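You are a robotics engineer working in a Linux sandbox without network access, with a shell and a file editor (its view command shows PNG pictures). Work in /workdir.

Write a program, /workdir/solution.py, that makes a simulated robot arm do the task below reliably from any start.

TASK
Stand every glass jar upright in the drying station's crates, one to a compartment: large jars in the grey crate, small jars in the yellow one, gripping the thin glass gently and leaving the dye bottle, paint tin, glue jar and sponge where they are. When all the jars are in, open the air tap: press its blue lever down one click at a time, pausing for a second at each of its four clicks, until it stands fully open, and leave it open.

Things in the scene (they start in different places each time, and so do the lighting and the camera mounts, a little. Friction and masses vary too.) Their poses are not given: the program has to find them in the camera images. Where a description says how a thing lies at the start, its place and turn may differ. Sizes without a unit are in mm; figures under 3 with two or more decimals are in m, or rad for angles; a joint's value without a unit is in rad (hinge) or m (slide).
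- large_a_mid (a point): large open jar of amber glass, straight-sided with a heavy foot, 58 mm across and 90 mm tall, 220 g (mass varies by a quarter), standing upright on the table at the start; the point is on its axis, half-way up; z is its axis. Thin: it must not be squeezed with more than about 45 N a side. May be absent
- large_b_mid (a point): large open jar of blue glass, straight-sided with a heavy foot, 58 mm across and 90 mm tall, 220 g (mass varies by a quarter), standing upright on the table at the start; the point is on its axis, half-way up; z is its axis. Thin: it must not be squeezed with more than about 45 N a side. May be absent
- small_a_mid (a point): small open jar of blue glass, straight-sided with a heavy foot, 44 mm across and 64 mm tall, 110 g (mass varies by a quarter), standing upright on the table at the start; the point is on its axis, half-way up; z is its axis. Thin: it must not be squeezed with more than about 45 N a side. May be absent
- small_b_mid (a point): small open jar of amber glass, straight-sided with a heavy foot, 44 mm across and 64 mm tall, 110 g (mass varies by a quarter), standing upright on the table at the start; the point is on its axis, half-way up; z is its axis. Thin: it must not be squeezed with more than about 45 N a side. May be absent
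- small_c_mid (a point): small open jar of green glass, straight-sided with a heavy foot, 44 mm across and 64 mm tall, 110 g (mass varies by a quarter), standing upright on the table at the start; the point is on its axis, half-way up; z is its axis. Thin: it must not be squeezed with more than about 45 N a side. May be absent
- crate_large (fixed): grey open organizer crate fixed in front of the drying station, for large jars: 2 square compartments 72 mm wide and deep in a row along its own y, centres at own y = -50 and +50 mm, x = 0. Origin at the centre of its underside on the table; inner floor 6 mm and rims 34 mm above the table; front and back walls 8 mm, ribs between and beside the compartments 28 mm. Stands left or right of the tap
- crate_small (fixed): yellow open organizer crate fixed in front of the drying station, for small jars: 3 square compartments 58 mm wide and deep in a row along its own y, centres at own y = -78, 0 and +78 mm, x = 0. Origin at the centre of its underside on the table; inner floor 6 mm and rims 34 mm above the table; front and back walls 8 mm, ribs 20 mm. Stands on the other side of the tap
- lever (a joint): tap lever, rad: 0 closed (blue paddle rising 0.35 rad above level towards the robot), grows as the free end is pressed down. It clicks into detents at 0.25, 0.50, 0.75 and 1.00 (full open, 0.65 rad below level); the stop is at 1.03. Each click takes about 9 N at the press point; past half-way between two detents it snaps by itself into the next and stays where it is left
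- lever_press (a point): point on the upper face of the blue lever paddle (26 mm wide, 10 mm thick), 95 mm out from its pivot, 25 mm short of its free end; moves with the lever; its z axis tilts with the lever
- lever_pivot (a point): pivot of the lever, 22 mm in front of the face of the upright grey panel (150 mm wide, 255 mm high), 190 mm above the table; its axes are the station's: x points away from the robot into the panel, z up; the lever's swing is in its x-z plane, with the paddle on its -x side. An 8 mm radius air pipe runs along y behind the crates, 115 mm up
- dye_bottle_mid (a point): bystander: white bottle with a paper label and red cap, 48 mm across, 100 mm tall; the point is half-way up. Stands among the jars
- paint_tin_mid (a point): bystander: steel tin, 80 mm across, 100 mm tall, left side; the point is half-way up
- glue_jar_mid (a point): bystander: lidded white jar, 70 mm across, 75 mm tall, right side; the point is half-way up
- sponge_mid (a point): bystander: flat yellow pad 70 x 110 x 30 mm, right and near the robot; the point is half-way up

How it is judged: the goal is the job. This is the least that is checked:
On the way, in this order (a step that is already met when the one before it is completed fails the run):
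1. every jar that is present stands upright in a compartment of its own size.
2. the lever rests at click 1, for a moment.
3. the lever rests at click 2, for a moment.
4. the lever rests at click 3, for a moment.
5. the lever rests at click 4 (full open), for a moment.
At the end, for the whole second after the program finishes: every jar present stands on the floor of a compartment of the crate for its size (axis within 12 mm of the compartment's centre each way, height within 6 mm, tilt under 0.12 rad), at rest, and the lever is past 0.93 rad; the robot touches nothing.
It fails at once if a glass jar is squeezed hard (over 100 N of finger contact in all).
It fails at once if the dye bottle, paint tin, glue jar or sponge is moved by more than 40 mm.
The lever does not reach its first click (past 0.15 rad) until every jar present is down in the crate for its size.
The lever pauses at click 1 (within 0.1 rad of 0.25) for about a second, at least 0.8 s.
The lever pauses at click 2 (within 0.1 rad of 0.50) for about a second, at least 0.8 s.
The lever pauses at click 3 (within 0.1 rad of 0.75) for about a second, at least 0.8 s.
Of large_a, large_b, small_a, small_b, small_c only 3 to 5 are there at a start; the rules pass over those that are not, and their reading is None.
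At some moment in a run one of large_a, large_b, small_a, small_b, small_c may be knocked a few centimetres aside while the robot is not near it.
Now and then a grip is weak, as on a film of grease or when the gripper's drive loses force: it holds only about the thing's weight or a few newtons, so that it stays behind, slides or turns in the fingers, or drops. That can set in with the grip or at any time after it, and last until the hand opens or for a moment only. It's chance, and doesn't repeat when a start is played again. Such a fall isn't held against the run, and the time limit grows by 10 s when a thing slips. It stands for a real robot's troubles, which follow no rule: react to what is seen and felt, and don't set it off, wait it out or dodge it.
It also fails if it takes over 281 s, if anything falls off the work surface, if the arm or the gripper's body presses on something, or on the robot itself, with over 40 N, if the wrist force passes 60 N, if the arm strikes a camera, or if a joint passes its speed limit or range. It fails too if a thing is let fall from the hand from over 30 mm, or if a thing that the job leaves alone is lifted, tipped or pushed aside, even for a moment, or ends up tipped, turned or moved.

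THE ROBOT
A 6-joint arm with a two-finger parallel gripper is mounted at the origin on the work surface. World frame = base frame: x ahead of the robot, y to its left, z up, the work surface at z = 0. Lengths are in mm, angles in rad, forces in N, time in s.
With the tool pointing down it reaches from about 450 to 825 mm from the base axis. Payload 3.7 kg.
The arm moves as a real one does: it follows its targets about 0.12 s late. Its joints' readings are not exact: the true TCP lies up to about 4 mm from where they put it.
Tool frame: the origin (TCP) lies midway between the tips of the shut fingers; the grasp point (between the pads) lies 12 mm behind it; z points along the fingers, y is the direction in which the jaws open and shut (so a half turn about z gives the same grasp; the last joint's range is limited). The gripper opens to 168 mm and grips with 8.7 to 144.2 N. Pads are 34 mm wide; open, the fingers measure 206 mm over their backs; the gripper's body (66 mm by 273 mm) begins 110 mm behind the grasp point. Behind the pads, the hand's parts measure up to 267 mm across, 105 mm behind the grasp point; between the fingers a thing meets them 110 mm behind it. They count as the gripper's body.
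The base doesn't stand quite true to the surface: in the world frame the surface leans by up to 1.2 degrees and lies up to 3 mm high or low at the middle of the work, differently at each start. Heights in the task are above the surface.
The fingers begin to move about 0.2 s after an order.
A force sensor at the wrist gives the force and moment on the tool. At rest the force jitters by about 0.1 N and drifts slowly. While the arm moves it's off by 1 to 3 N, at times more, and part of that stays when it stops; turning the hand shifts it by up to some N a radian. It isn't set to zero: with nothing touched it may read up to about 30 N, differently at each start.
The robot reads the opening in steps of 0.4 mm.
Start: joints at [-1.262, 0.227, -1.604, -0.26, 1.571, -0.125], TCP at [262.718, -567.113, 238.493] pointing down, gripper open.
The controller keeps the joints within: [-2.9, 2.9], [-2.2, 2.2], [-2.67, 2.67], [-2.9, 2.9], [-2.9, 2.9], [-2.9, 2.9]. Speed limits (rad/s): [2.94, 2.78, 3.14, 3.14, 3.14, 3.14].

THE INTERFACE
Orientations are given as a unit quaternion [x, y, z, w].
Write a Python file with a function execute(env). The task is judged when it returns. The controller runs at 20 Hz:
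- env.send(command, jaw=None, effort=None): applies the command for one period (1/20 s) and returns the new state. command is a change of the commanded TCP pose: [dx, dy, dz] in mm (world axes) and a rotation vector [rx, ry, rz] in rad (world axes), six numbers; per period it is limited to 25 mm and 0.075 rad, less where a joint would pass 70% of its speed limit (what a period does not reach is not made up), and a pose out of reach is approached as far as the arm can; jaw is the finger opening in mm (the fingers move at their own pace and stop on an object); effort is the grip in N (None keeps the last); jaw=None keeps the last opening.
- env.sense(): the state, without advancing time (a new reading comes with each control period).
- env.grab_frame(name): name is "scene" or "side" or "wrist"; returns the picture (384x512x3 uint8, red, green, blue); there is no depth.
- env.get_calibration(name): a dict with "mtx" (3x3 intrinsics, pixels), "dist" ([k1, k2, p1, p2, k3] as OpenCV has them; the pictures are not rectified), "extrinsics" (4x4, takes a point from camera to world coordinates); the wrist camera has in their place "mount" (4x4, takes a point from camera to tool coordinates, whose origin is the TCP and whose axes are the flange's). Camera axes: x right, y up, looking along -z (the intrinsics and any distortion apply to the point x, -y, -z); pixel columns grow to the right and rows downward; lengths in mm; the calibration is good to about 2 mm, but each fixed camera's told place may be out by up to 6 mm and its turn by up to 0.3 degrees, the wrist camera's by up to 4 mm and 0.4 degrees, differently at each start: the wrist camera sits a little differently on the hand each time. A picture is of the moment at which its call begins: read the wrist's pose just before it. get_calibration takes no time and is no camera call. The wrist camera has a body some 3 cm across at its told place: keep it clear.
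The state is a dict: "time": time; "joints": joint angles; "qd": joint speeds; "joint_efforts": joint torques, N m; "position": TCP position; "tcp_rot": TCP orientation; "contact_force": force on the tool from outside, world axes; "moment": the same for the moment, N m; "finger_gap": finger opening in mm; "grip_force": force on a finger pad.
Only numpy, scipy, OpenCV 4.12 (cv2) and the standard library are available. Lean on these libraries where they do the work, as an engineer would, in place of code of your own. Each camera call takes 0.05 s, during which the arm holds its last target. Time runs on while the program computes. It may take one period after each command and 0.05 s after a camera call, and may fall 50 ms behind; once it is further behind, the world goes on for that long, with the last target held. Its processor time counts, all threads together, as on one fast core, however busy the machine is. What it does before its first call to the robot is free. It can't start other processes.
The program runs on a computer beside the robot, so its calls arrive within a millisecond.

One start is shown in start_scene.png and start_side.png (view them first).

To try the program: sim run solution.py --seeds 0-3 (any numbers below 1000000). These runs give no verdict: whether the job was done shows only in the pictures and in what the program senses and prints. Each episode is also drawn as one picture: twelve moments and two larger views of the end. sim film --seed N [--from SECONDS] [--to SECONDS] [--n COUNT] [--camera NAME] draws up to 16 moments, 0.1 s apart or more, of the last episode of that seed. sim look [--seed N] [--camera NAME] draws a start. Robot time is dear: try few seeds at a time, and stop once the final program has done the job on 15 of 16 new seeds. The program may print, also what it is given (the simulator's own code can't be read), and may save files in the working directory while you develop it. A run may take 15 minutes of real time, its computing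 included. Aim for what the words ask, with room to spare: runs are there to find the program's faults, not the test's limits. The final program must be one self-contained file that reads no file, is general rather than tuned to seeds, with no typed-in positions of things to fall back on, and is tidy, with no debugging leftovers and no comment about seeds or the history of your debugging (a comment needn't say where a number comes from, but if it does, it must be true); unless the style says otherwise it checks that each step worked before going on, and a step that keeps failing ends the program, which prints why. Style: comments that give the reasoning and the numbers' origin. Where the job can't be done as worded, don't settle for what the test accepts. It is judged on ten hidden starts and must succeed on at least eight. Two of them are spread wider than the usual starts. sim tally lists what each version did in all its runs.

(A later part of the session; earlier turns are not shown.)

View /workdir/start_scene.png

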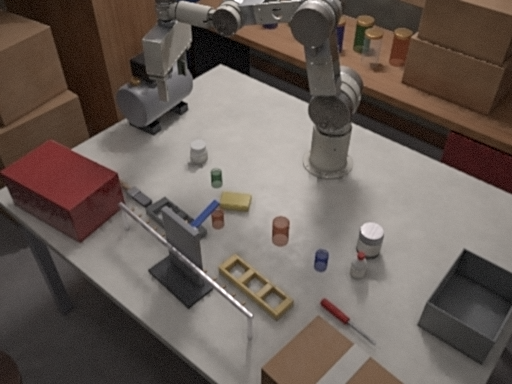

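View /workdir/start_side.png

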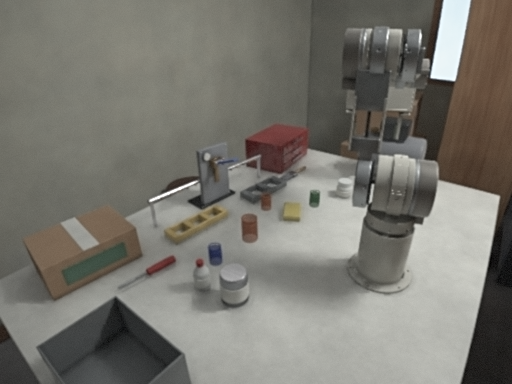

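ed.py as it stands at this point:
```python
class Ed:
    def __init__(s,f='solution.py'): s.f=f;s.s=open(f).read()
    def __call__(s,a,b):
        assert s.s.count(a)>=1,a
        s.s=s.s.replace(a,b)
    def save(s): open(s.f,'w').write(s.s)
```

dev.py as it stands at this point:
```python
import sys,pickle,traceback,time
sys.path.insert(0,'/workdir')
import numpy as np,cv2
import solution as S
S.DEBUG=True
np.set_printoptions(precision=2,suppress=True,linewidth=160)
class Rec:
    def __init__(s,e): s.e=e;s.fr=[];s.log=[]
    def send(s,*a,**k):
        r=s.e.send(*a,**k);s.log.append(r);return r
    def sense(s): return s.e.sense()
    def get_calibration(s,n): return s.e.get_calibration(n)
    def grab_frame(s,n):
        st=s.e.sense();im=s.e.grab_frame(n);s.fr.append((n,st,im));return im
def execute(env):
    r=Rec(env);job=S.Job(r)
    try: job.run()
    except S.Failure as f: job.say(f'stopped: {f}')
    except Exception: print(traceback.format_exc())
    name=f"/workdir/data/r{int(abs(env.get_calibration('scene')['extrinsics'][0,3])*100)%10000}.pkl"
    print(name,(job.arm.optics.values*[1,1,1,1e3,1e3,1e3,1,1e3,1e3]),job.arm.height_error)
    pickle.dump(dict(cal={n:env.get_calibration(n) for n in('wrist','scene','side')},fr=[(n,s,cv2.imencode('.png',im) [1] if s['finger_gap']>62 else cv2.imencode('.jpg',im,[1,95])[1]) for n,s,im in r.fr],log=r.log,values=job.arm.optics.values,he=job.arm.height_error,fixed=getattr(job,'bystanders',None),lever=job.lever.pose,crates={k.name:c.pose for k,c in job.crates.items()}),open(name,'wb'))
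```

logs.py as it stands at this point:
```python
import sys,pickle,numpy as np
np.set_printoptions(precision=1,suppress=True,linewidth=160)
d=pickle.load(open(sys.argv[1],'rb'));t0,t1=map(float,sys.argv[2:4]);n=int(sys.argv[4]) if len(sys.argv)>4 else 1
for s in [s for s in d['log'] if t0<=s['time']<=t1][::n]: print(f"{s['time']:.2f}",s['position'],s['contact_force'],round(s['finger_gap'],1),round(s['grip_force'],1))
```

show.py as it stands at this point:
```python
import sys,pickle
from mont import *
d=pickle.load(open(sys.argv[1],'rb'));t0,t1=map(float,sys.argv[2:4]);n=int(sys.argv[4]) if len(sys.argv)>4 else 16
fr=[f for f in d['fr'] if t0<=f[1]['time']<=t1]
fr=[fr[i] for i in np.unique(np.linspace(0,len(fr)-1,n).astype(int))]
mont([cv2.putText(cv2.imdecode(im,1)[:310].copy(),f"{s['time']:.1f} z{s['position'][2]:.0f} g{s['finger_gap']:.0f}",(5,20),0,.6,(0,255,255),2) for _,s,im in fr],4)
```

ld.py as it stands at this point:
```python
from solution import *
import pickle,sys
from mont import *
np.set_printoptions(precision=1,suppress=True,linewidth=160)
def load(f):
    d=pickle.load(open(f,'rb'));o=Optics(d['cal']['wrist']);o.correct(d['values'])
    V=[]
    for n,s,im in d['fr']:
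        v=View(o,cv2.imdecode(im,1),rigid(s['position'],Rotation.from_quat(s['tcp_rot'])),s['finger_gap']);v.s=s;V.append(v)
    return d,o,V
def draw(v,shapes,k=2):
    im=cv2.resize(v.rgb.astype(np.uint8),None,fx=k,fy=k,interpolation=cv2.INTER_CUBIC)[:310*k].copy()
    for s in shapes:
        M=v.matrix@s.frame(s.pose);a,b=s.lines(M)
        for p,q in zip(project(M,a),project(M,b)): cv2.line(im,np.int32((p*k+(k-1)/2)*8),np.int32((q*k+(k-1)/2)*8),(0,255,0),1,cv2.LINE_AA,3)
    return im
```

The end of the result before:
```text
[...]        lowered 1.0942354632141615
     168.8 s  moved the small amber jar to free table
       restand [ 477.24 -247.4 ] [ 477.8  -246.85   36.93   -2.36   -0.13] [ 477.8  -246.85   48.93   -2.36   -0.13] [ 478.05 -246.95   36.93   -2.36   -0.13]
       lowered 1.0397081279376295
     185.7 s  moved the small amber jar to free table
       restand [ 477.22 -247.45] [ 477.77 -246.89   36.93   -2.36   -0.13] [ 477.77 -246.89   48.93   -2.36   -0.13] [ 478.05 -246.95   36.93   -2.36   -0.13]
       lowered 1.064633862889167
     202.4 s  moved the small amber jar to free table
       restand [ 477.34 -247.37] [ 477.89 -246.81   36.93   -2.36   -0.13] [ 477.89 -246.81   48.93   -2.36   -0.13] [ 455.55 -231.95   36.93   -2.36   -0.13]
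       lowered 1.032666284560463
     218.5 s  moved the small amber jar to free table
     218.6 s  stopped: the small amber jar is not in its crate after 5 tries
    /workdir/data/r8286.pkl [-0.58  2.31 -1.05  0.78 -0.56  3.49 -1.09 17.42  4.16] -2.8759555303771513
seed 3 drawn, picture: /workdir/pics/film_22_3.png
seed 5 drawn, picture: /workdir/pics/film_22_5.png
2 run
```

```bash
cd /workdir; python3 - <<'E'
from ed import *
r=Ed()
r('''    def compartments(self, kind):
        """The empty ones, furthest from the tap first, as the hand has most room there."""
        empty = [place for place in self.crates[kind].compartments()
                 if all(np.linalg.norm(place - jar.pose) > 30 for jar in self.placed.values())]
        return sorted(empty, key=lambda place: -np.linalg.norm(place - self.lever.pose[:2]))
''','''    def others(self, jar):
        return [other for other in [*self.loose.values(), *self.placed.values()] if other.name != jar.name]

    def compartments(self, jar):
        """Those open to a jar, furthest from the tap first, as the hand has most room there."""
        empty = [place for place in self.crates[jar.kind].compartments()
                 if all(np.linalg.norm(place - other.pose[:2]) > 45 for other in self.others(jar))]
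        if not empty:
            raise Failure(f"no compartment is free for the {jar.name}")
        return sorted(empty, key=lambda place: -np.linalg.norm(place - self.lever.pose[:2]))
''')
r("rib = np.mean(self.compartments(crate.kind)[:2], 0)","rib = np.mean(sorted(crate.compartments(), key=lambda place: abs(place[1]))[-2:], 0)      # the outermost")
r("self.compartments(jar.kind)","self.compartments(jar)");r("self.compartments(kind)","self.compartments(jar)")
r('''        for jar in [*self.loose.values(), *self.placed.values()]:
            if jar.name != but.name:
                raise_to(heights, jar.body(), jar.body()[:, 2].max())
''','''        for jar in self.others(but):
            raise_to(heights, jar.body(), jar.body()[:, 2].max())
''')
r('''                for other in [*self.loose.values(), *self.placed.values()]:
                    if other is not jar:
                        views = [view.without(other.body()) for view in views]
''','''                for other in self.others(jar):
                    views = [view.without(other.body()) for view in views]
''')
s=r.s;a=s.index("    def restand(self, jar):");b=s.index("        approach, across, retreat = plan")
r(s[a:b],'''    def free_spots(self, jar):
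        """Places near a jar where it could stand with good room for a grip from above."""
        heights, radius = self.obstacles(jar), distance_from((0, 0))
        good = ((ndimage.distance_transform_edt(heights == 0, CELL) > jar.kind.radius + 20)
                & (ndimage.distance_transform_edt(heights < 140, CELL) > 55)
                & (radius > NEAREST) & (radius < 720) & (MAP_X[:, None] < self.lever.pose[0] - 60))
        spots, distance = [], np.where(good, distance_from(jar.pose), np.inf)
        while len(spots) < 16 and np.isfinite(distance).any():
            spot = peak_of(-distance)[0]
            distance[distance_from(spot) < 20 + 3 * len(spots)] = np.inf
            if self.room_from_above(Jar(jar.kind, jar.colour, spot)).max() > LEAST_ROOM + 6:
                spots.append(spot)
        return spots

    def way_to_restand(self, jar):
        space = Space(self.obstacles(jar, overhang=False), np.vstack([
            apply(self.lever.frame(self.lever.pose), skin(*zip(*Lever.corners[[0, -1]]), 3)),
            apply(planar(*self.lever.pose), skin(*VALVE, 4))]))
        spots = self.free_spots(jar)
        plan = plan_restand(space, jar, spots, upright=True)
        if not plan and abs(jar.frame(jar.pose)[2, 2]) < 0.3:
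            plan = plan_restand(space, jar, spots, upright=False)
        return plan

    def restand(self, jar, plan):
        """One try at standing a jar where it can be gripped from above; returns what went wrong."""
        arm, kind, opening = self.arm, jar.kind, jar.kind.opening
''')
r("def plan_restand(space, jar, spots, opening, upright):","def plan_restand(space, jar, spots, upright):");r("hand_skin(opening)","hand_skin(kind.opening)")
r('''    @property
    def crate_half''','''    @property
    def opening(self):
        """Of the jaws round the jar: 11 mm a side covers the errors, and spares the neighbours."""
        return 2 * (self.radius + 11)

    @property
    def crate_half''')
r("JAW_ROOM = 11.0             # between each open finger and the jar\n","")
r("2 * (jar.kind.radius + JAW_ROOM)","jar.kind.opening");r("2 * (kind.radius + JAW_ROOM)","kind.opening")
r('"""One try at taking an upright jar from the table to a compartment."""','"""One try at taking an upright jar to a compartment; returns what went wrong, if anything."""')
s=r.s;a=s.index("    def crate_jars(self):");b=s.index("    # -- The tap")
r(s[a:b],'''    def attempt(self, name):
        """Look for a jar and take it one step nearer its crate; False if it cannot be got at."""
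        # The jars that it has to pass may have been knocked, so they get a look too.
        jar = self.loose[name]
        self.fresh.clear()
        low, high = sorted((jar.pose[1], self.compartments(jar)[0][1]))
        for other in list(self.loose.values()):
            if (other.name not in self.fresh and low - 80 < other.pose[1] < high + 80
                    and np.linalg.norm(other.pose[:2] - jar.pose[:2]) > 160):
                self.look_over(other.pose[:2])
        jar = self.locate(name)
        if not jar:
            return True
        room = self.room_from_above(jar).max()
        plan = self.way_to_restand(jar) if room < LEAST_ROOM else None
        if not plan and room < LEAST_ROOM / 2:
            self.say(f"there is no room to grip the {name}")
            return False
        trouble = self.restand(jar, plan) if plan else self.transfer(jar)
        if trouble:
            self.say(trouble)
        self.withdraw()
        return True

    def crate_jars(self):
        tries, blocked, begun = Counter(), Counter(), None

        def turn(jar):
            # A jar once touched is seen through, as it may now be in the way.  Of
            # the rest, those near their crate clear the way, and awkward ones wait.
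            return (jar.name != begun, blocked[jar.name], self.room_from_above(jar).max() < LEAST_ROOM,
                    np.linalg.norm(jar.pose[:2] - self.crates[jar.kind].pose[:2]))

        while self.loose or not self.all_in():
            name = min(self.loose.values(), key=turn).name
            if tries[name] == TRIES:
                raise Failure(f"the {name} is not in its crate after {TRIES} tries")
            tries[name] += 1
            begun = name if self.attempt(name) else None
            blocked[name] += not begun
        if len(self.placed) < 3:
            raise Failure("there should be at least three jars, and fewer were found")

''')
r("TRIES = 5 ","TRIES = 6 ");r("from dataclasses","from collections import Counter\nfrom dataclasses")
r.save()
E
sim run dev.py --seeds 16,21,27,30,33,38 | grep -v "mouth\|offset\|click\|stands in"
```

```text
seed 16: ran (170.17 s, 7.57 s of it while the program computed)
  peaks (forces smoothed over 0.04 s; joint_speed as a share of its limit): {'wrist_N': 27.98, 'joint_speed': 0.39}
  printed:
       calibration 9 [7.81 7.82 7.9  8.04]
       calibration 9 [0.29 0.3  0.34 0.41]
       calibration 12 [0.43 0.47 0.6  0.71]
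      41.1 s  found: small blue jar, large blue jar, large amber jar, small green jar
       plan small green jar [517.03  95.59] [1.83 1.57] 27.5 46.0
       lowered 4.982185348141321
       plan large blue jar [498.36  10.7 ] [0.26 0.26] 67.42249298095703 46.0
       lowered 0.31262375013767496
       plan large amber jar [542.11 221.24] [0.   1.05] 42.968994140625 46.0
       lowered 0.3174132006415107
       plan small blue jar [ 464.99 -287.03] [-0.52 -1.31] 30.47674560546875 46.0
       lowered -5.0
     111.6 s  the small blue jar slipped or met something on the way
       plan small blue jar [ 464.86 -286.69] [-0.79 -1.31] 38.445743560791016 46.0
       lowered 1.647738384418865
       lever [-0.    0.01] 0.8170731707317073
       lever [1.] 0.8780487804878049
     168.3 s  the tap is fully open (1.00 rad)
    /workdir/data/r430.pkl [ 0.99 -2.26  2.11  5.54 -1.83  3.95  1.72 -9.48  8.39] -1.1239008416006868
seed 21: ran (163.92 s, 6.97 s of it while the program computed)
  peaks (forces smoothed over 0.04 s; joint_speed as a share of its limit): {'wrist_N': 28.45, 'joint_speed': 0.39}
  printed:
       calibration 9 [0.24 0.31 0.35 0.43]
       calibration 13 [0.49 0.52 0.65 0.79]
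      41.5 s  found: large blue jar, large amber jar, small amber jar, small green jar
      44.6 s  the large amber jar is 45 mm from where it was
       plan large amber jar [482.29 172.37] [1.83 1.83] 90.37598419189453 46.0
       lowered 1.1448883324899128
       plan small amber jar [374.2  278.62] [-0.52 -0.52] 42.968994140625 46.0
       lowered 1.5891182770011483
       plan large blue jar [ 431.81 -245.01] [-0.79 -1.05] 49.430240631103516 46.0
       lowered 1.3657348589772056
       plan small green jar [487.71 363.98] [0.26 1.31] 75.0 46.0
       lowered 1.5514129911922012
       lever [-0.    0.01  0.02] 0.8902439024390244
       lever [1.   1.01] 0.9634146341463414
     162.1 s  the tap is fully open (1.01 rad)
    /workdir/data/r59.pkl [ 0.44  1.18  0.6   2.29 -4.02  6.08  0.22 -8.99 21.09] -3.129637008552052
seed 27: ran (203.62 s, 8.32 s of it while the program computed)
  peaks (forces smoothed over 0.04 s; joint_speed as a share of its limit): {'wrist_N': 27.52, 'joint_speed': 0.41}
  printed:
       calibration 10 [2.66 3.23 5.53 7.6 ]
       calibration 10 [0.23 0.25 0.25 5.84]
       calibration 13 [0.52 0.69 0.8  5.56]
      41.1 s  found: small blue jar, small green jar, large amber jar, large blue jar, small amber jar
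       plan small amber jar [401.39 160.98] [2.62 2.62] 77.49999999999999 46.0
      53.2 s  the small amber jar slipped or met something on the way
       plan small amber jar [399.62 160.59] [2.62 2.62] 79.99999999999999 46.0
       lowered 1.3891209663015331
       plan small green jar [447.28 -17.2 ] [2.36 1.83] 17.5 46.0
       lowered 1.0819709649393232
       plan small blue jar [ 343.16 -403.69] [-1.05  1.83] 28.4844970703125 46.0
       lowered 1.4518707713369352
       plan large blue jar [450.62 323.61] [0.   0.79] 54.430240631103516 46.0
       held 130.5667 (np.float64(0.6666666666666666), np.int64(30)) 57.565 15.000083595514297
       held 130.8167 (np.float64(0.6666666666666666), np.int64(30)) 57.565 15.000196248292923
       held 131.0667 (np.float64(0.7), np.int64(30)) 57.565 14.999937862157822
       held 131.3167 (np.float64(0.6666666666666666), np.int64(30)) 57.565 15.000014305114746
       held 131.5667 (np.float64(0.6666666666666666), np.int64(30)) 57.565 15.000054091215134
       held 131.8167 (np.float64(0.6666666666666666), np.int64(30)) 57.565 14.999858289957047
       held 132.0667 (np.float64(0.6666666666666666), np.int64(30)) 57.565 15.00003308057785
       held 132.3167 (np.float64(0.6666666666666666), np.int64(30)) 57.565 14.999924898147583
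       held 132.5667 (np.float64(0.7), np.int64(30)) 57.565 14.999689757823944
       held 132.8167 (np.float64(0.6666666666666666), np.int64(30)) 57.565 15.000008046627045
       held 133.0667 (np.float64(0.6666666666666666), np.int64(30)) 57.565 14.999782741069794
       held 133.3167 (np.float64(0.6666666666666666), np.int64(30)) 57.565 15.000005811452866
       held 133.5667 (np.float64(0.7), np.int64(30)) 57.565 15.000021010637283
       held 133.8167 (np.float64(0.6666666666666666), np.int64(30)) 57.565 14.999925345182419
       held 134.0667 (np.float64(0.6666666666666666), np.int64(30)) 57.565 15.000032186508179
       held 134.3167 (np.float64(0.7), np.int64(30)) 57.565 14.999811798334122
       held 134.5667 (np.float64(0.6666666666666666), np.int64(30)) 57.565 14.998841732740402
       held 134.8167 (np.float64(0.7), np.int64(30)) 57.565 14.99227523803711
       held 135.0667 (np.float64(0.6666666666666666), np.int64(30)) 57.565 14.999500662088394
       held 135.3167 (np.float64(0.7), np.int64(30)) 57.565 14.993548393249512
       held 135.5667 (np.float64(0.7333333333333333), np.int64(30)) 57.565 14.990297108888626
       held 135.8167 (np.float64(0.7), np.int64(30)) 57.565 14.993139803409576
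       held 136.0667 (np.float64(0.7), np.int64(30)) 57.565 14.99981939792633
       held 136.3167 (np.float64(0.7666666666666667), np.int64(30)) 57.565 15.00002458691597
       held 137.5167 (np.float64(0.7), np.int64(30)) 57.565 14.999747425317764
       held 137.7667 (np.float64(0.7333333333333333), np.int64(30)) 57.565 15.000031739473343
       held 138.0167 (np.float64(0.7), np.int64(30)) 57.565 14.999947249889374
       held 138.2667 (np.float64(0.7), np.int64(30)) 57.565 14.999921768903732
       held 138.5167 (np.float64(0.6666666666666666), np.int64(30)) 57.565 14.999871253967285
       held 138.7667 (np.float64(0.7), np.int64(30)) 57.565 14.999891370534897
       held 139.0167 (np.float64(0.7666666666666667), np.int64(30)) 57.565 14.999885112047195
       held 139.2667 (np.float64(0.7333333333333333), np.int64(30)) 57.565 14.999959766864777
       held 139.5167 (np.float64(0.6666666666666666), np.int64(30)) 57.565 15.000116229057312
       held 139.7667 (np.float64(0.7), np.int64(30)) 57.565 15.000206083059311
       lowered 6.175578041102014
       plan large amber jar [436.41 468.93] [0.   1.05] 35.0 46.0
       lowered 1.649339607751088
       lever [0.02] 0.9146341463414634
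       lever [1.   1.01] 0.8902439024390244
     201.7 s  the tap is fully open (1.01 rad)
    /workdir/data/r7782.pkl [-1.55 -0.79  1.37 -0.53 -4.81  6.13  0.99 12.89 -7.72] 0.14673976866436078
seed 30: ran (133.92 s, 6.07 s of it while the program computed)
  peaks (forces smoothed over 0.04 s; joint_speed as a share of its limit): {'wrist_N': 27.6, 'joint_speed': 0.4}
  printed:
       calibration 9 [0.53 0.67 0.67 1.15]
       calibration 12 [0.6  0.66 0.8  1.12]
      40.5 s  found: large amber jar, small blue jar, large blue jar
       plan small blue jar [ 514.06 -376.21] [0.79 0.79] 27.999996185302734 46.0
       lowered 0.9565503409841014
       plan large blue jar [407.06 446.26] [0.79 0.79] 61.49223709106445 46.0
       lowered 1.559478995754759
       plan large amber jar [ 452.94 -119.24] [ 0.   -1.05] 37.5 46.0
       lowered 1.0161295740360288
       lever [0.02] 0.8170731707317073
       lever [1.] 0.975609756097561
     132.2 s  the tap is fully open (1.00 rad)
    /workdir/data/r5623.pkl [-0.07 -2.15 -0.25 -1.06  3.    6.42  0.22 -9.37 -8.8 ] -1.2817882061195576
seed 33: ran (174.63 s, 7.43 s of it while the program computed)
  peaks (forces smoothed over 0.04 s; joint_speed as a share of its limit): {'wrist_N': 28.09, 'joint_speed': 0.39}
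  printed:
       calibration 8 [ 0.33  0.45  0.65 18.17]
       calibration 12 [ 0.6   0.61  0.72 17.58]
      41.8 s  found: small amber jar, large amber jar, large blue jar, small green jar, small blue jar
       plan small green jar [513.   132.01] [0.52 0.52] 24.499998092651367 46.0
       lowered 1.5723909247768546
       plan small blue jar [498.37 233.88] [1.83 1.83] 32.99224853515625 46.0
       lowered 1.8489739293831988
      82.5 s  the large amber jar is 66 mm from where it was
       plan large amber jar [421.91 -81.79] [0. 0.] 47.49224090576172 46.0
       lowered 5.901442568138435
       plan large blue jar [493.35  32.9 ] [0.   1.05] 45.0 46.0
       lowered 1.4882850481984207
       plan small amber jar [ 378.49 -311.17] [-0.26  1.83] 26.476749420166016 46.0
       lowered 2.383032370409232
       lever [0.02] 0.8780487804878049
       lever [1.   1.01 1.02] 1.0
     172.8 s  the tap is fully open (1.01 rad)
    /workdir/data/r1216.pkl [-0.46  3.41 -1.16  0.15  2.99  1.25 -1.24 -4.39 22.37] -3.9922900232082768
seed 38: ran (179.58 s, 7.63 s of it while the program computed)
  peaks (forces smoothed over 0.04 s; joint_speed as a share of its limit): {'wrist_N': 27.27, 'joint_speed': 0.39}
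  printed:
       calibration 6 [5.72 6.66 7.07 7.21]
       calibration 5 [0.06 0.07 0.16 0.17]
       calibration 9 [0.4  0.49 0.52 0.55]
      41.0 s  found: small blue jar, small green jar, large amber jar, large blue jar, small amber jar
       plan large blue jar [487.68  53.69] [2.36 2.36] 101.50000762939453 46.0
       lowered 0.7437678954326827
       plan small green jar [ 460.88 -311.88] [1.83 1.83] 47.9534912109375 46.0
       lowered 1.1757698437354733
       plan small blue jar [ 451.76 -405.97] [0.52 1.31] 38.445743560791016 46.0
       lowered 1.170923744405549
       plan large amber jar [ 519.06 -125.31] [ 0.26 -1.05] 43.937992095947266 46.0
       lowered 0.5591644734843726
       plan small amber jar [396.69 163.68] [-2.09 -1.83] 127.5 46.0
       lowered 2.048806649941497
       lever [-0.01 -0.    0.01] 0.7804878048780488
       lever [1.] 0.8536585365853658
     177.8 s  the tap is fully open (1.00 rad)
    /workdir/data/r5206.pkl [ -0.49  -1.92   1.73   4.72   0.24   2.66   1.43 -13.65  -5.72] -1.2085822429534332
seed 16 drawn, picture: /workdir/pics/film_28_16.png
seed 21 drawn, picture: /workdir/pics/film_28_21.png
seed 27 drawn, picture: /workdir/pics/film_28_27.png
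seed 30 drawn, picture: /workdir/pics/film_28_30.png
seed 33 drawn, picture: /workdir/pics/film_28_33.png
seed 38 drawn, picture: /workdir/pics/film_28_38.png
6 run
```

```bash
cd /workdir; python3 logs.py data/r430.pkl 105 112 3; echo; python3 logs.py data/r7782.pkl 48.5 53 3; python3 show.py data/r7782.pkl 49 57 8;cp m.png m1.png;  python3 show.py data/r7782.pkl 127 132 4; cp m.png m2.png; python3 show.py data/r1216.pkl 86 101 8; python3 -c "
import cv2,numpy as np
cv2.imwrite('m.png',np.vstack([cv2.imread(f) for f in ('m1.png','m2.png','m.png')]))
cv2.imwrite('m1.png',np.vstack([np.hstack([cv2.imread(f'pics/film_28_{s}.png')[675:] for s in p]) for p in ((16,21),(27,30),(33,38))]))"
```

View /workdir/m.png

View /workdir/m1.png

```text
105.04 [ 465.2 -284.6  143.2] [3.  0.  1.3] 65.9 0.0
105.19 [ 465.6 -285.2  138.7] [ 3.1 -0.7  2.7] 65.9 0.0
105.34 [ 466.2 -285.8  139.8] [ 3.  -0.7  3.1] 65.9 0.0
105.54 [ 466.4 -286.   140.1] [ 3.  -0.8  2.7] 65.9 0.0
105.69 [ 467.1 -286.6  138.1] [ 3.3 -0.6  4.1] 65.9 0.0
105.84 [ 466.8 -286.4  128.5] [ 2.8 -0.9  3.8] 65.9 0.0
105.99 [ 466.5 -286.2  114. ] [ 2.6 -0.7  2.7] 65.9 0.0
106.14 [ 466.1 -286.1   97.5] [ 2.6 -0.9  2.7] 65.9 0.0
106.29 [ 465.9 -286.2   81.5] [ 2.9 -0.3  3.5] 65.9 0.0
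106.44 [ 465.7 -286.4   65.6] [ 3.2 -0.8  2.7] 65.9 0.0
106.59 [ 465.2 -286.1   50.6] [ 2.8 -0.4  1.7] 65.9 0.0
106.74 [ 465.1 -286.3   41.6] [ 2.8 -0.3  2.4] 65.9 0.0
106.89 [ 465.5 -286.7   38.6] [ 3.1 -0.6  2.4] 65.9 0.0
107.04 [ 465.8 -287.    38.8] [ 2.9 -0.6  3.1] 65.9 0.0
107.19 [ 465.9 -287.    38.8] [ 3.  -0.7  3. ] 65.9 0.0
107.34 [ 465.9 -287.    38.8] [ 2.9 -0.6  3. ] 62.7 0.0
107.49 [ 465.9 -287.    38.8] [ 2.9 -0.9  3.3] 43.7 15.0
107.64 [ 465.8 -287.    38.8] [ 2.9 -1.   3.8] 43.7 15.0
107.84 [ 465.8 -286.9   38.8] [ 3.5 -0.8  2.8] 44.1 4.1
107.99 [ 464.9 -286.2   40.3] [ 2.9 -0.5  2. ] 44.1 4.1
108.14 [ 465.4 -286.6   45.7] [ 2.9 -0.7  2.9] 44.1 4.1
108.29 [ 465.9 -287.    50.8] [ 2.8 -0.9  3.1] 43.7 4.1
108.44 [ 466.  -287.1   52.9] [ 3.2 -0.5  2.9] 43.7 4.1
108.59 [ 465.9 -287.    52.8] [ 3.1 -0.8  3.3] 43.7 4.1
108.79 [ 465.7 -286.9   52.7] [ 3.  -0.8  3.2] 43.7 4.1
108.94 [ 466.  -287.1   52.4] [ 3.  -0.5  3.8] 43.7 4.1
109.09 [ 466.4 -287.4   50.3] [ 2.8 -1.1  3.6] 43.7 4.1
109.24 [ 465.9 -287.    47.5] [ 2.8 -0.9  3.2] 43.7 4.1
109.39 [ 465.7 -286.8   46.3] [ 2.6 -1.1  3.4] 43.7 4.1
109.54 [ 465.9 -286.9   46.2] [ 2.6 -0.9  3.5] 43.7 4.1
109.69 [ 466.  -287.    45.4] [ 2.6 -1.2  3.4] 44.1 4.1
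109.84 [ 465.8 -286.9   43.8] [ 2.7 -1.   3.3] 44.1 4.1
109.99 [ 465.8 -286.8   42.3] [ 2.9 -0.7  3.7] 44.1 4.1
110.14 [ 465.8 -286.8   40.8] [ 2.8 -1.   3.4] 44.1 4.1
110.29 [ 465.8 -286.8   39.5] [ 2.7 -0.9  3.5] 44.1 4.1
110.44 [ 465.8 -286.8   38. ] [ 2.7 -0.8  3.5] 44.1 4.1
110.59 [ 465.8 -286.8   36.5] [ 3.  -1.1  3.8] 44.1 4.1
110.74 [ 465.8 -286.8   35.1] [ 3.  -0.7  3.5] 44.1 4.1
110.89 [ 465.8 -286.8   34.1] [ 3.  -1.1  3.6] 44.1 4.1
111.04 [ 465.8 -286.8   33.7] [ 2.7 -0.9  3.6] 44.1 4.1
111.19 [ 465.8 -286.8   33.6] [ 2.8 -0.9  3.6] 44.1 4.1
111.34 [ 465.8 -286.8   33.6] [ 3.  -0.7  3.3] 60.7 0.0
111.49 [ 465.8 -286.7   33.6] [ 3.  -0.8  3.3] 65.9 0.0
111.64 [ 465.8 -286.7   33.6] [ 3.  -0.8  3.3] 65.9 0.0
111.79 [ 464.  -285.2   35.1] [ 3.4 -0.5  0.7] 65.9 0.0
111.94 [ 464.  -285.2   52.5] [ 3.1 -0.9  1.9] 65.9 0.0

48.52 [400.5 158.7 137.5] [-2.6 -0.8  1.6] 65.9 0.0
48.72 [401.3 158.9 137.8] [-2.7 -0.8  2.4] 65.9 0.0
48.87 [401.4 159.1 132.9] [-3.3 -0.6  2.5] 65.9 0.0
49.02 [400.8 159.1 121.8] [-2.7 -0.3  2.1] 65.9 0.0
49.17 [400.8 159.3 106.7] [-2.3 -0.8  1.9] 65.9 0.0
49.32 [400.5 159.4  90.3] [-2.9  0.4  2.1] 65.9 0.0
49.47 [400.6 159.6  74.3] [-3.2  0.1  1.9] 65.9 0.0
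49.62 [400.6 159.8  58.4] [-2.7 -0.2  1.1] 65.9 0.0
49.77 [399.7 159.8  44.5] [-2.8 -0.5  0.8] 65.9 0.0
49.92 [399.7 159.8  36.9] [-2.5 -0.5  0.9] 65.9 0.0
50.07 [400.5 160.1  35.8] [-2.9 -0.5  1.8] 65.9 0.0
50.22 [401.2 160.2  36.5] [-2.8 -0.6  1.4] 65.9 0.0
50.37 [401.3 160.2  36.6] [-2.8 -0.6  1.6] 65.9 0.0
50.52 [401.2 160.2  36.6] [-2.7 -0.7  1.5] 56.4 0.0
50.67 [401.3 160.2  36.6] [-2.7 -0.7  1.7] 43.7 15.0
50.87 [401.2 160.2  36.5] [-2.5 -0.5  2.3] 43.7 6.7
51.02 [400.4 160.1  36.4] [-2.2 -0.7  0.9] 43.7 6.5
51.17 [399.3 159.9  39.2] [-2.9 -1.1  0.3] 43.7 6.5
51.32 [400.7 160.1  45.3] [-2.5 -0.5  0.6] 43.7 6.5
51.47 [401.2 160.2  49.7] [-2.6 -0.5  1.2] 43.7 6.5
51.62 [401.1 160.2  50.6] [-2.4 -0.4  1.9] 43.7 6.5
51.82 [400.9 160.2  50.4] [-2.5 -0.4  2.2] 43.7 6.5
51.97 [399.7 159.9  50.3] [-2.7 -0.5  0.1] 43.7 6.5
52.17 [400.3 159.8  57.2] [-2.4 -0.4  0.1] 43.7 6.5
52.37 [401.7 160.   69.8] [-2.1 -0.4  2.3] 13.9 0.0
52.52 [401.8 160.   73. ] [-2.3 -0.5  1.8] 0.4 0.0
52.67 [400.7 159.7  71.5] [-2.8 -0.6  1.4] 17.5 0.0
52.82 [400.5 159.7  71.2] [-2.8 -0.6  1.6] 40.5 0.0
52.97 [400.5 159.7  71.2] [-2.6 -0.6  1.6] 62.3 0.0
```

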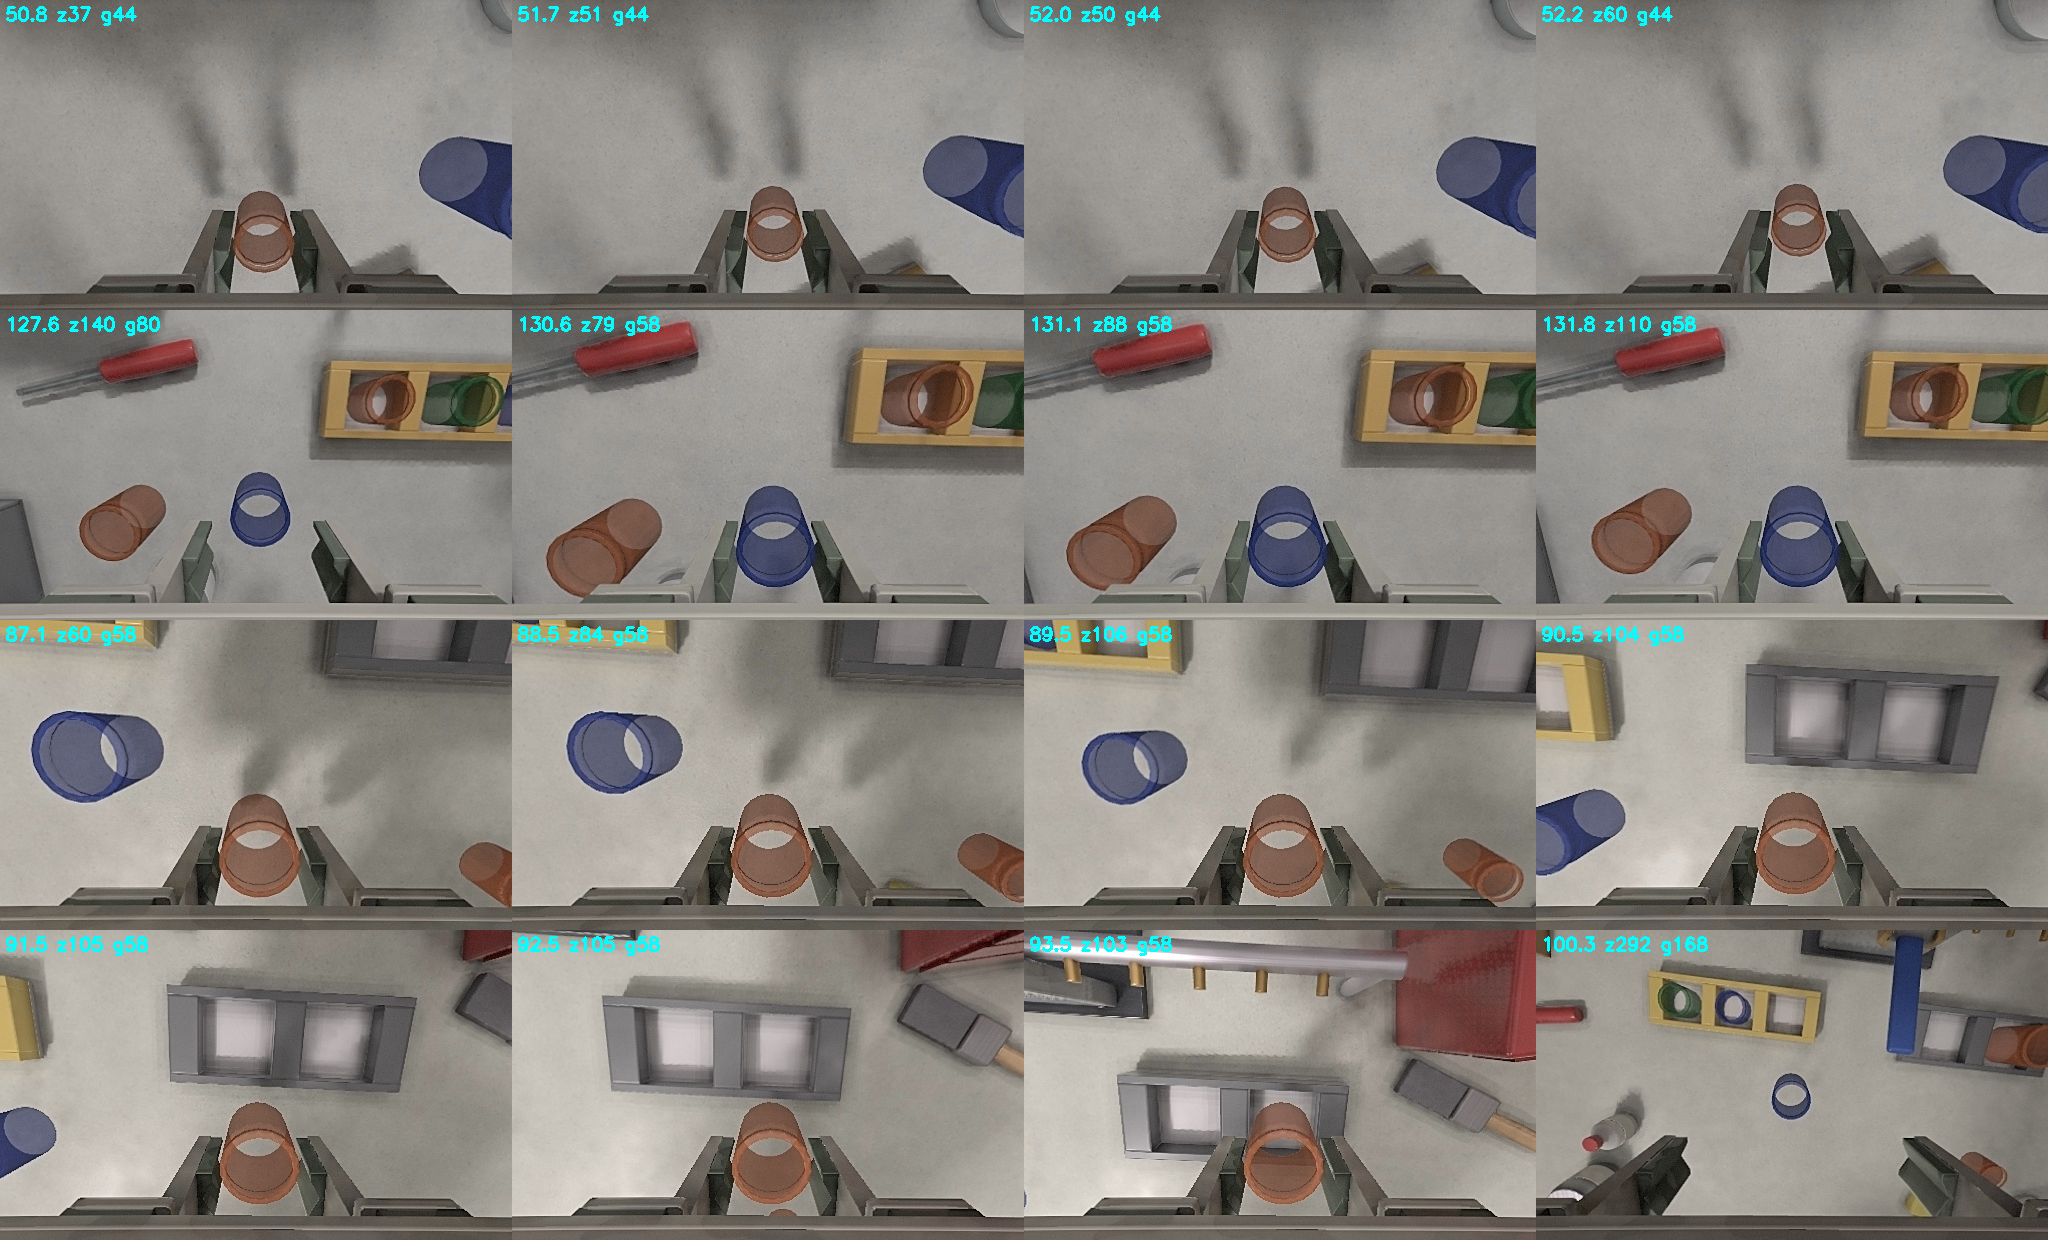

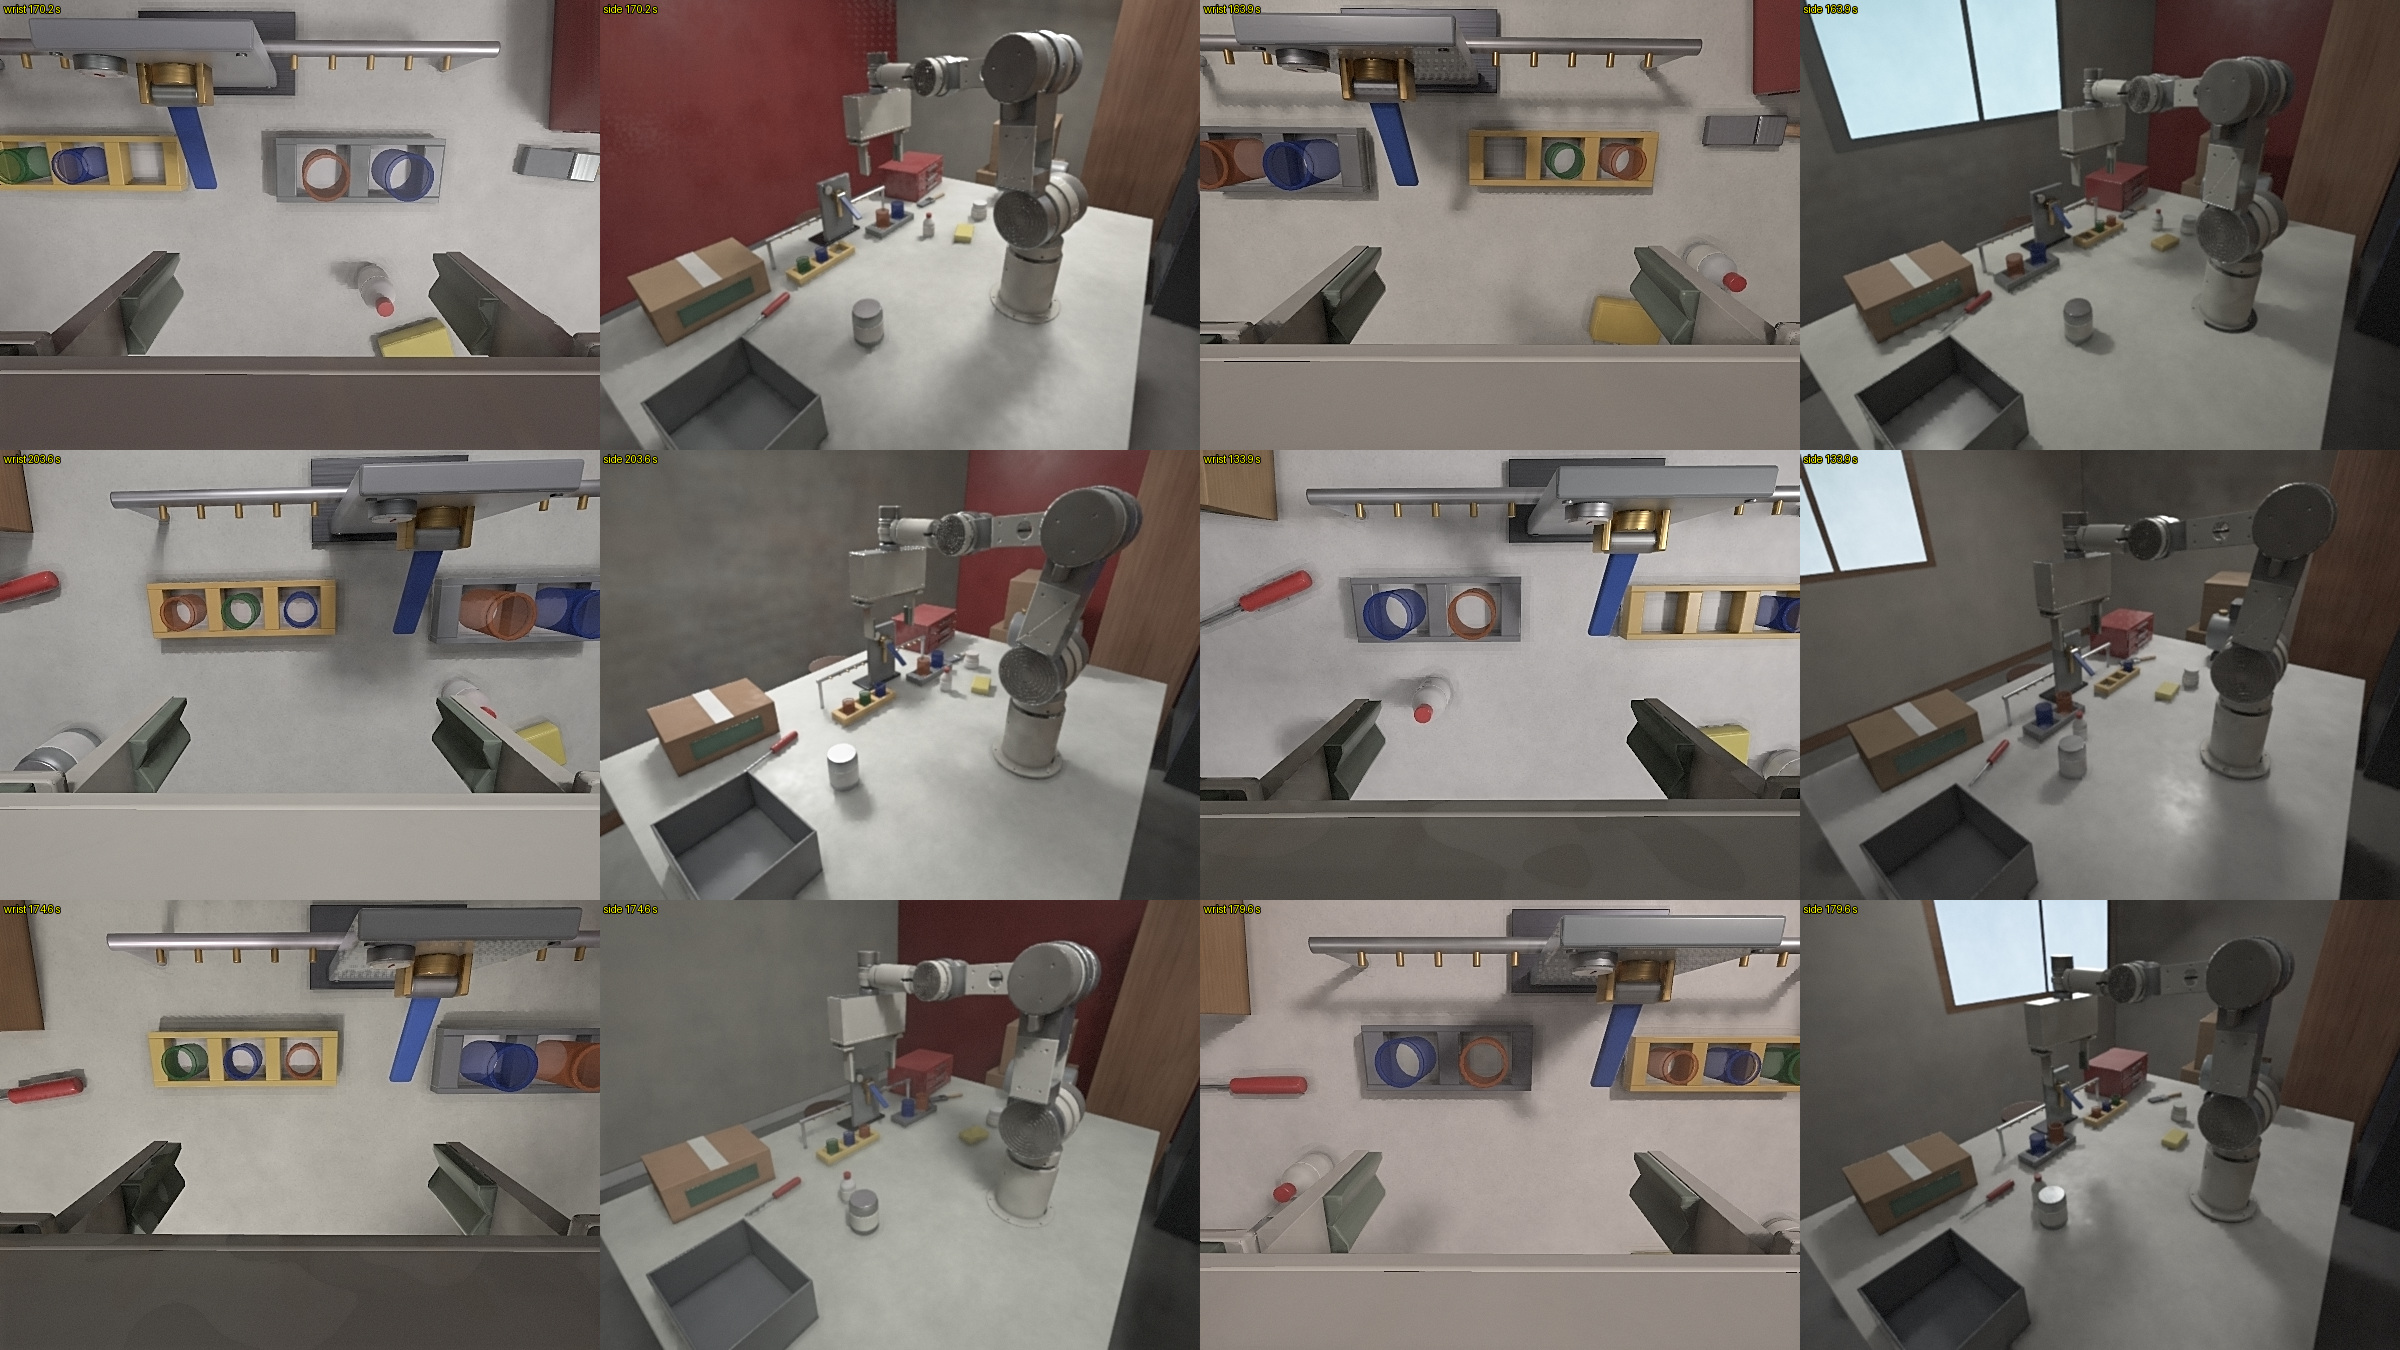

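```bash
cd /workdir; cat > t14.py <<'E'
from ld import *
import glob
for f in sorted(glob.glob('data/r*.pkl')):
    try:d,o,V=load(f)
    except: continue
    j=Job.__new__(Job);j.lever=Lever(d['lever']);G=[];last=False
    for v in V:
        h=40<v.s['finger_gap']<60
        if h and not last:G.append([])
        if h:G[-1].append(v)
        last=h
    for g in G:
        a=g[0];T=np.linalg.inv(o.table)@np.linalg.inv(a.world_to_tool)
        if T[2,2]>-.999: continue
        k=SMALL if a.s['finger_gap']<50 else LARGE;col=max(GLASS,key=lambda c:sum(v.tint(c)[200:280,235:285].sum() for v in g))
        J=Jar(k,col,T[:2,3]);W=a.world_to_tool;m=False;S=[];N=[];D=[]
        for v in g:
            v=j.past_station(v);v.world_to_tool=W;n=J.support([v])[1];N.append(n)
            if n<12: continue
            if not m: fit([J],[v],(5,2));m=True;J.tint=None
            S.append(J.support([v])[0])
        print(f[5:],f"{a.s['time']:.0f}",k.name,col,'n',max(N),min(N),'sup',np.round(np.sort(S)[:4],2).tolist(),'F',round(min(v.s['grip_force'] for v in g),1))
E
OMP_NUM_THREADS=1 python3 t14.py
```

```text
r1.pkl 48 small amber n 19 19 sup [0.95, 1.0, 1.0, 1.0] F 15.0
r1.pkl 69 large blue n 28 28 sup [1.0, 1.0, 1.0, 1.0] F 15.0
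r1.pkl 90 small blue n 18 18 sup [1.0, 1.0, 1.0, 1.0] F 15.0
r1.pkl 113 large amber n 27 27 sup [1.0, 1.0, 1.0, 1.0] F 15.0
r1.pkl 155 small green n 20 18 sup [1.0, 1.0, 1.0, 1.0] F 15.0
r1216.pkl 50 small green n 20 20 sup [1.0, 1.0, 1.0, 1.0] F 15.0
r1216.pkl 67 small blue n 19 19 sup [0.95, 1.0, 1.0, 1.0] F 15.0
r1216.pkl 87 large amber n 28 28 sup [0.64, 0.64, 0.68, 0.68] F 15.0
r1216.pkl 105 large blue n 28 27 sup [1.0, 1.0, 1.0, 1.0] F 15.0
r1216.pkl 124 small amber n 20 20 sup [0.95, 0.95, 1.0, 1.0] F 15.0
r1545.pkl 48 large amber n 28 1 sup [0.96, 1.0, 1.0, 1.0] F 15.0
r1545.pkl 71 small green n 20 20 sup [1.0, 1.0, 1.0, 1.0] F 15.0
r1545.pkl 90 small blue n 19 18 sup [1.0, 1.0, 1.0, 1.0] F 15.0
r1545.pkl 108 large blue n 28 17 sup [1.0, 1.0, 1.0, 1.0] F 15.0
r430.pkl 50 small green n 20 20 sup [0.6, 0.65, 0.65, 0.65] F 7.5
r430.pkl 69 large blue n 30 29 sup [1.0, 1.0, 1.0, 1.0] F 15.0
r430.pkl 88 large amber n 30 22 sup [1.0, 1.0, 1.0, 1.0] F 15.0
r430.pkl 108 small blue n 20 20 sup [0.5, 1.0] F 4.1
r430.pkl 119 small blue n 18 8 sup [1.0, 1.0, 1.0, 1.0] F 15.0
r5206.pkl 51 large blue n 30 30 sup [0.97, 0.97, 0.97, 1.0] F 15.0
r5206.pkl 72 small green n 19 19 sup [1.0, 1.0, 1.0, 1.0] F 15.0
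r5206.pkl 91 small blue n 20 20 sup [0.9, 0.95, 0.95, 0.95] F 15.0
r5206.pkl 110 large amber n 30 20 sup [0.93, 0.93, 0.97, 0.97] F 15.0
r5206.pkl 131 small amber n 19 19 sup [1.0, 1.0, 1.0, 1.0] F 15.0
r5623.pkl 51 small blue n 18 18 sup [1.0, 1.0, 1.0, 1.0] F 15.0
r5623.pkl 68 large blue n 30 29 sup [0.97, 0.97, 0.97, 0.97] F 15.0
r5623.pkl 86 large amber n 30 19 sup [0.93, 0.97, 1.0, 1.0] F 15.0
r59.pkl 50 large amber n 28 28 sup [0.96, 0.96, 1.0, 1.0] F 15.0
r59.pkl 73 small amber n 19 19 sup [1.0, 1.0, 1.0, 1.0] F 15.0
r59.pkl 93 large blue n 29 18 sup [0.97, 1.0, 1.0, 1.0] F 15.0
r59.pkl 114 small green n 19 19 sup [0.95, 1.0, 1.0, 1.0] F 15.0
r6830.pkl 74 small blue n 20 20 sup [1.0, 1.0, 1.0, 1.0] F 15.0
r6830.pkl 123 small green n 18 18 sup [0.56, 0.56, 0.61, 0.61] F 15.0
r6830.pkl 195 small blue n 20 18 sup [0.95, 1.0, 1.0, 1.0] F 15.0
r7333.pkl 50 small amber n 19 18 sup [0.89, 0.89, 0.89, 0.89] F 15.0
r7333.pkl 71 large amber n 27 27 sup [1.0, 1.0, 1.0, 1.0] F 15.0
r7333.pkl 93 small blue n 19 18 sup [1.0, 1.0, 1.0, 1.0] F 15.0
r7333.pkl 111 small green n 19 19 sup [0.89, 0.89, 0.89, 0.89] F 15.0
r7333.pkl 131 large blue n 27 27 sup [1.0, 1.0, 1.0, 1.0] F 15.0
r7782.pkl 51 small amber n 20 20 sup [0.3, 0.35, 0.4, 1.0] F 6.5
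r7782.pkl 64 small amber n 20 20 sup [0.95, 0.95, 1.0, 1.0] F 15.0
r7782.pkl 85 small green n 20 18 sup [0.95, 0.95, 1.0, 1.0] F 15.0
r7782.pkl 104 small blue n 20 9 sup [1.0, 1.0, 1.0, 1.0] F 15.0
r7782.pkl 130 large blue n 30 21 sup [0.55, 0.64, 0.67, 0.67] F 15.0
r7782.pkl 152 large amber n 30 21 sup [1.0, 1.0, 1.0, 1.0] F 15.0
r7915.pkl 49 small blue n 20 20 sup [1.0, 1.0, 1.0, 1.0] F 15.0
r7915.pkl 67 small green n 20 19 sup [0.9, 0.95, 0.95, 1.0] F 15.0
r7915.pkl 87 large amber n 29 25 sup [1.0, 1.0, 1.0, 1.0] F 15.0
r7915.pkl 109 small amber n 20 20 sup [1.0, 1.0, 1.0, 1.0] F 15.0
r7915.pkl 150 large blue n 30 0 sup [1.0, 1.0, 1.0, 1.0] F 15.0
r8275.pkl 52 small amber n 19 18 sup [1.0, 1.0, 1.0, 1.0] F 15.0
r8275.pkl 74 large blue n 30 30 sup [1.0, 1.0, 1.0, 1.0] F 15.0
r8275.pkl 97 small blue n 20 20 sup [0.95, 1.0, 1.0, 1.0] F 15.0
r8275.pkl 122 small green n 19 19 sup [1.0, 1.0, 1.0, 1.0] F 15.0
r8275.pkl 160 large amber n 29 14 sup [0.97, 1.0, 1.0, 1.0] F 15.0
r8286.pkl 71 small amber n 19 18 sup [0.94, 1.0, 1.0, 1.0] F 15.0
r8286.pkl 117 large blue n 28 28 sup [1.0, 1.0, 1.0, 1.0] F 15.0
r9071.pkl 49 small green n 18 18 sup [1.0, 1.0, 1.0, 1.0] F 15.0
r9071.pkl 69 large blue n 29 16 sup [1.0, 1.0, 1.0, 1.0] F 15.0
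r9071.pkl 91 small amber n 20 9 sup [1.0, 1.0, 1.0, 1.0] F 15.0
r9071.pkl 136 small blue n 18 18 sup [1.0, 1.0, 1.0, 1.0] F 15.0
```

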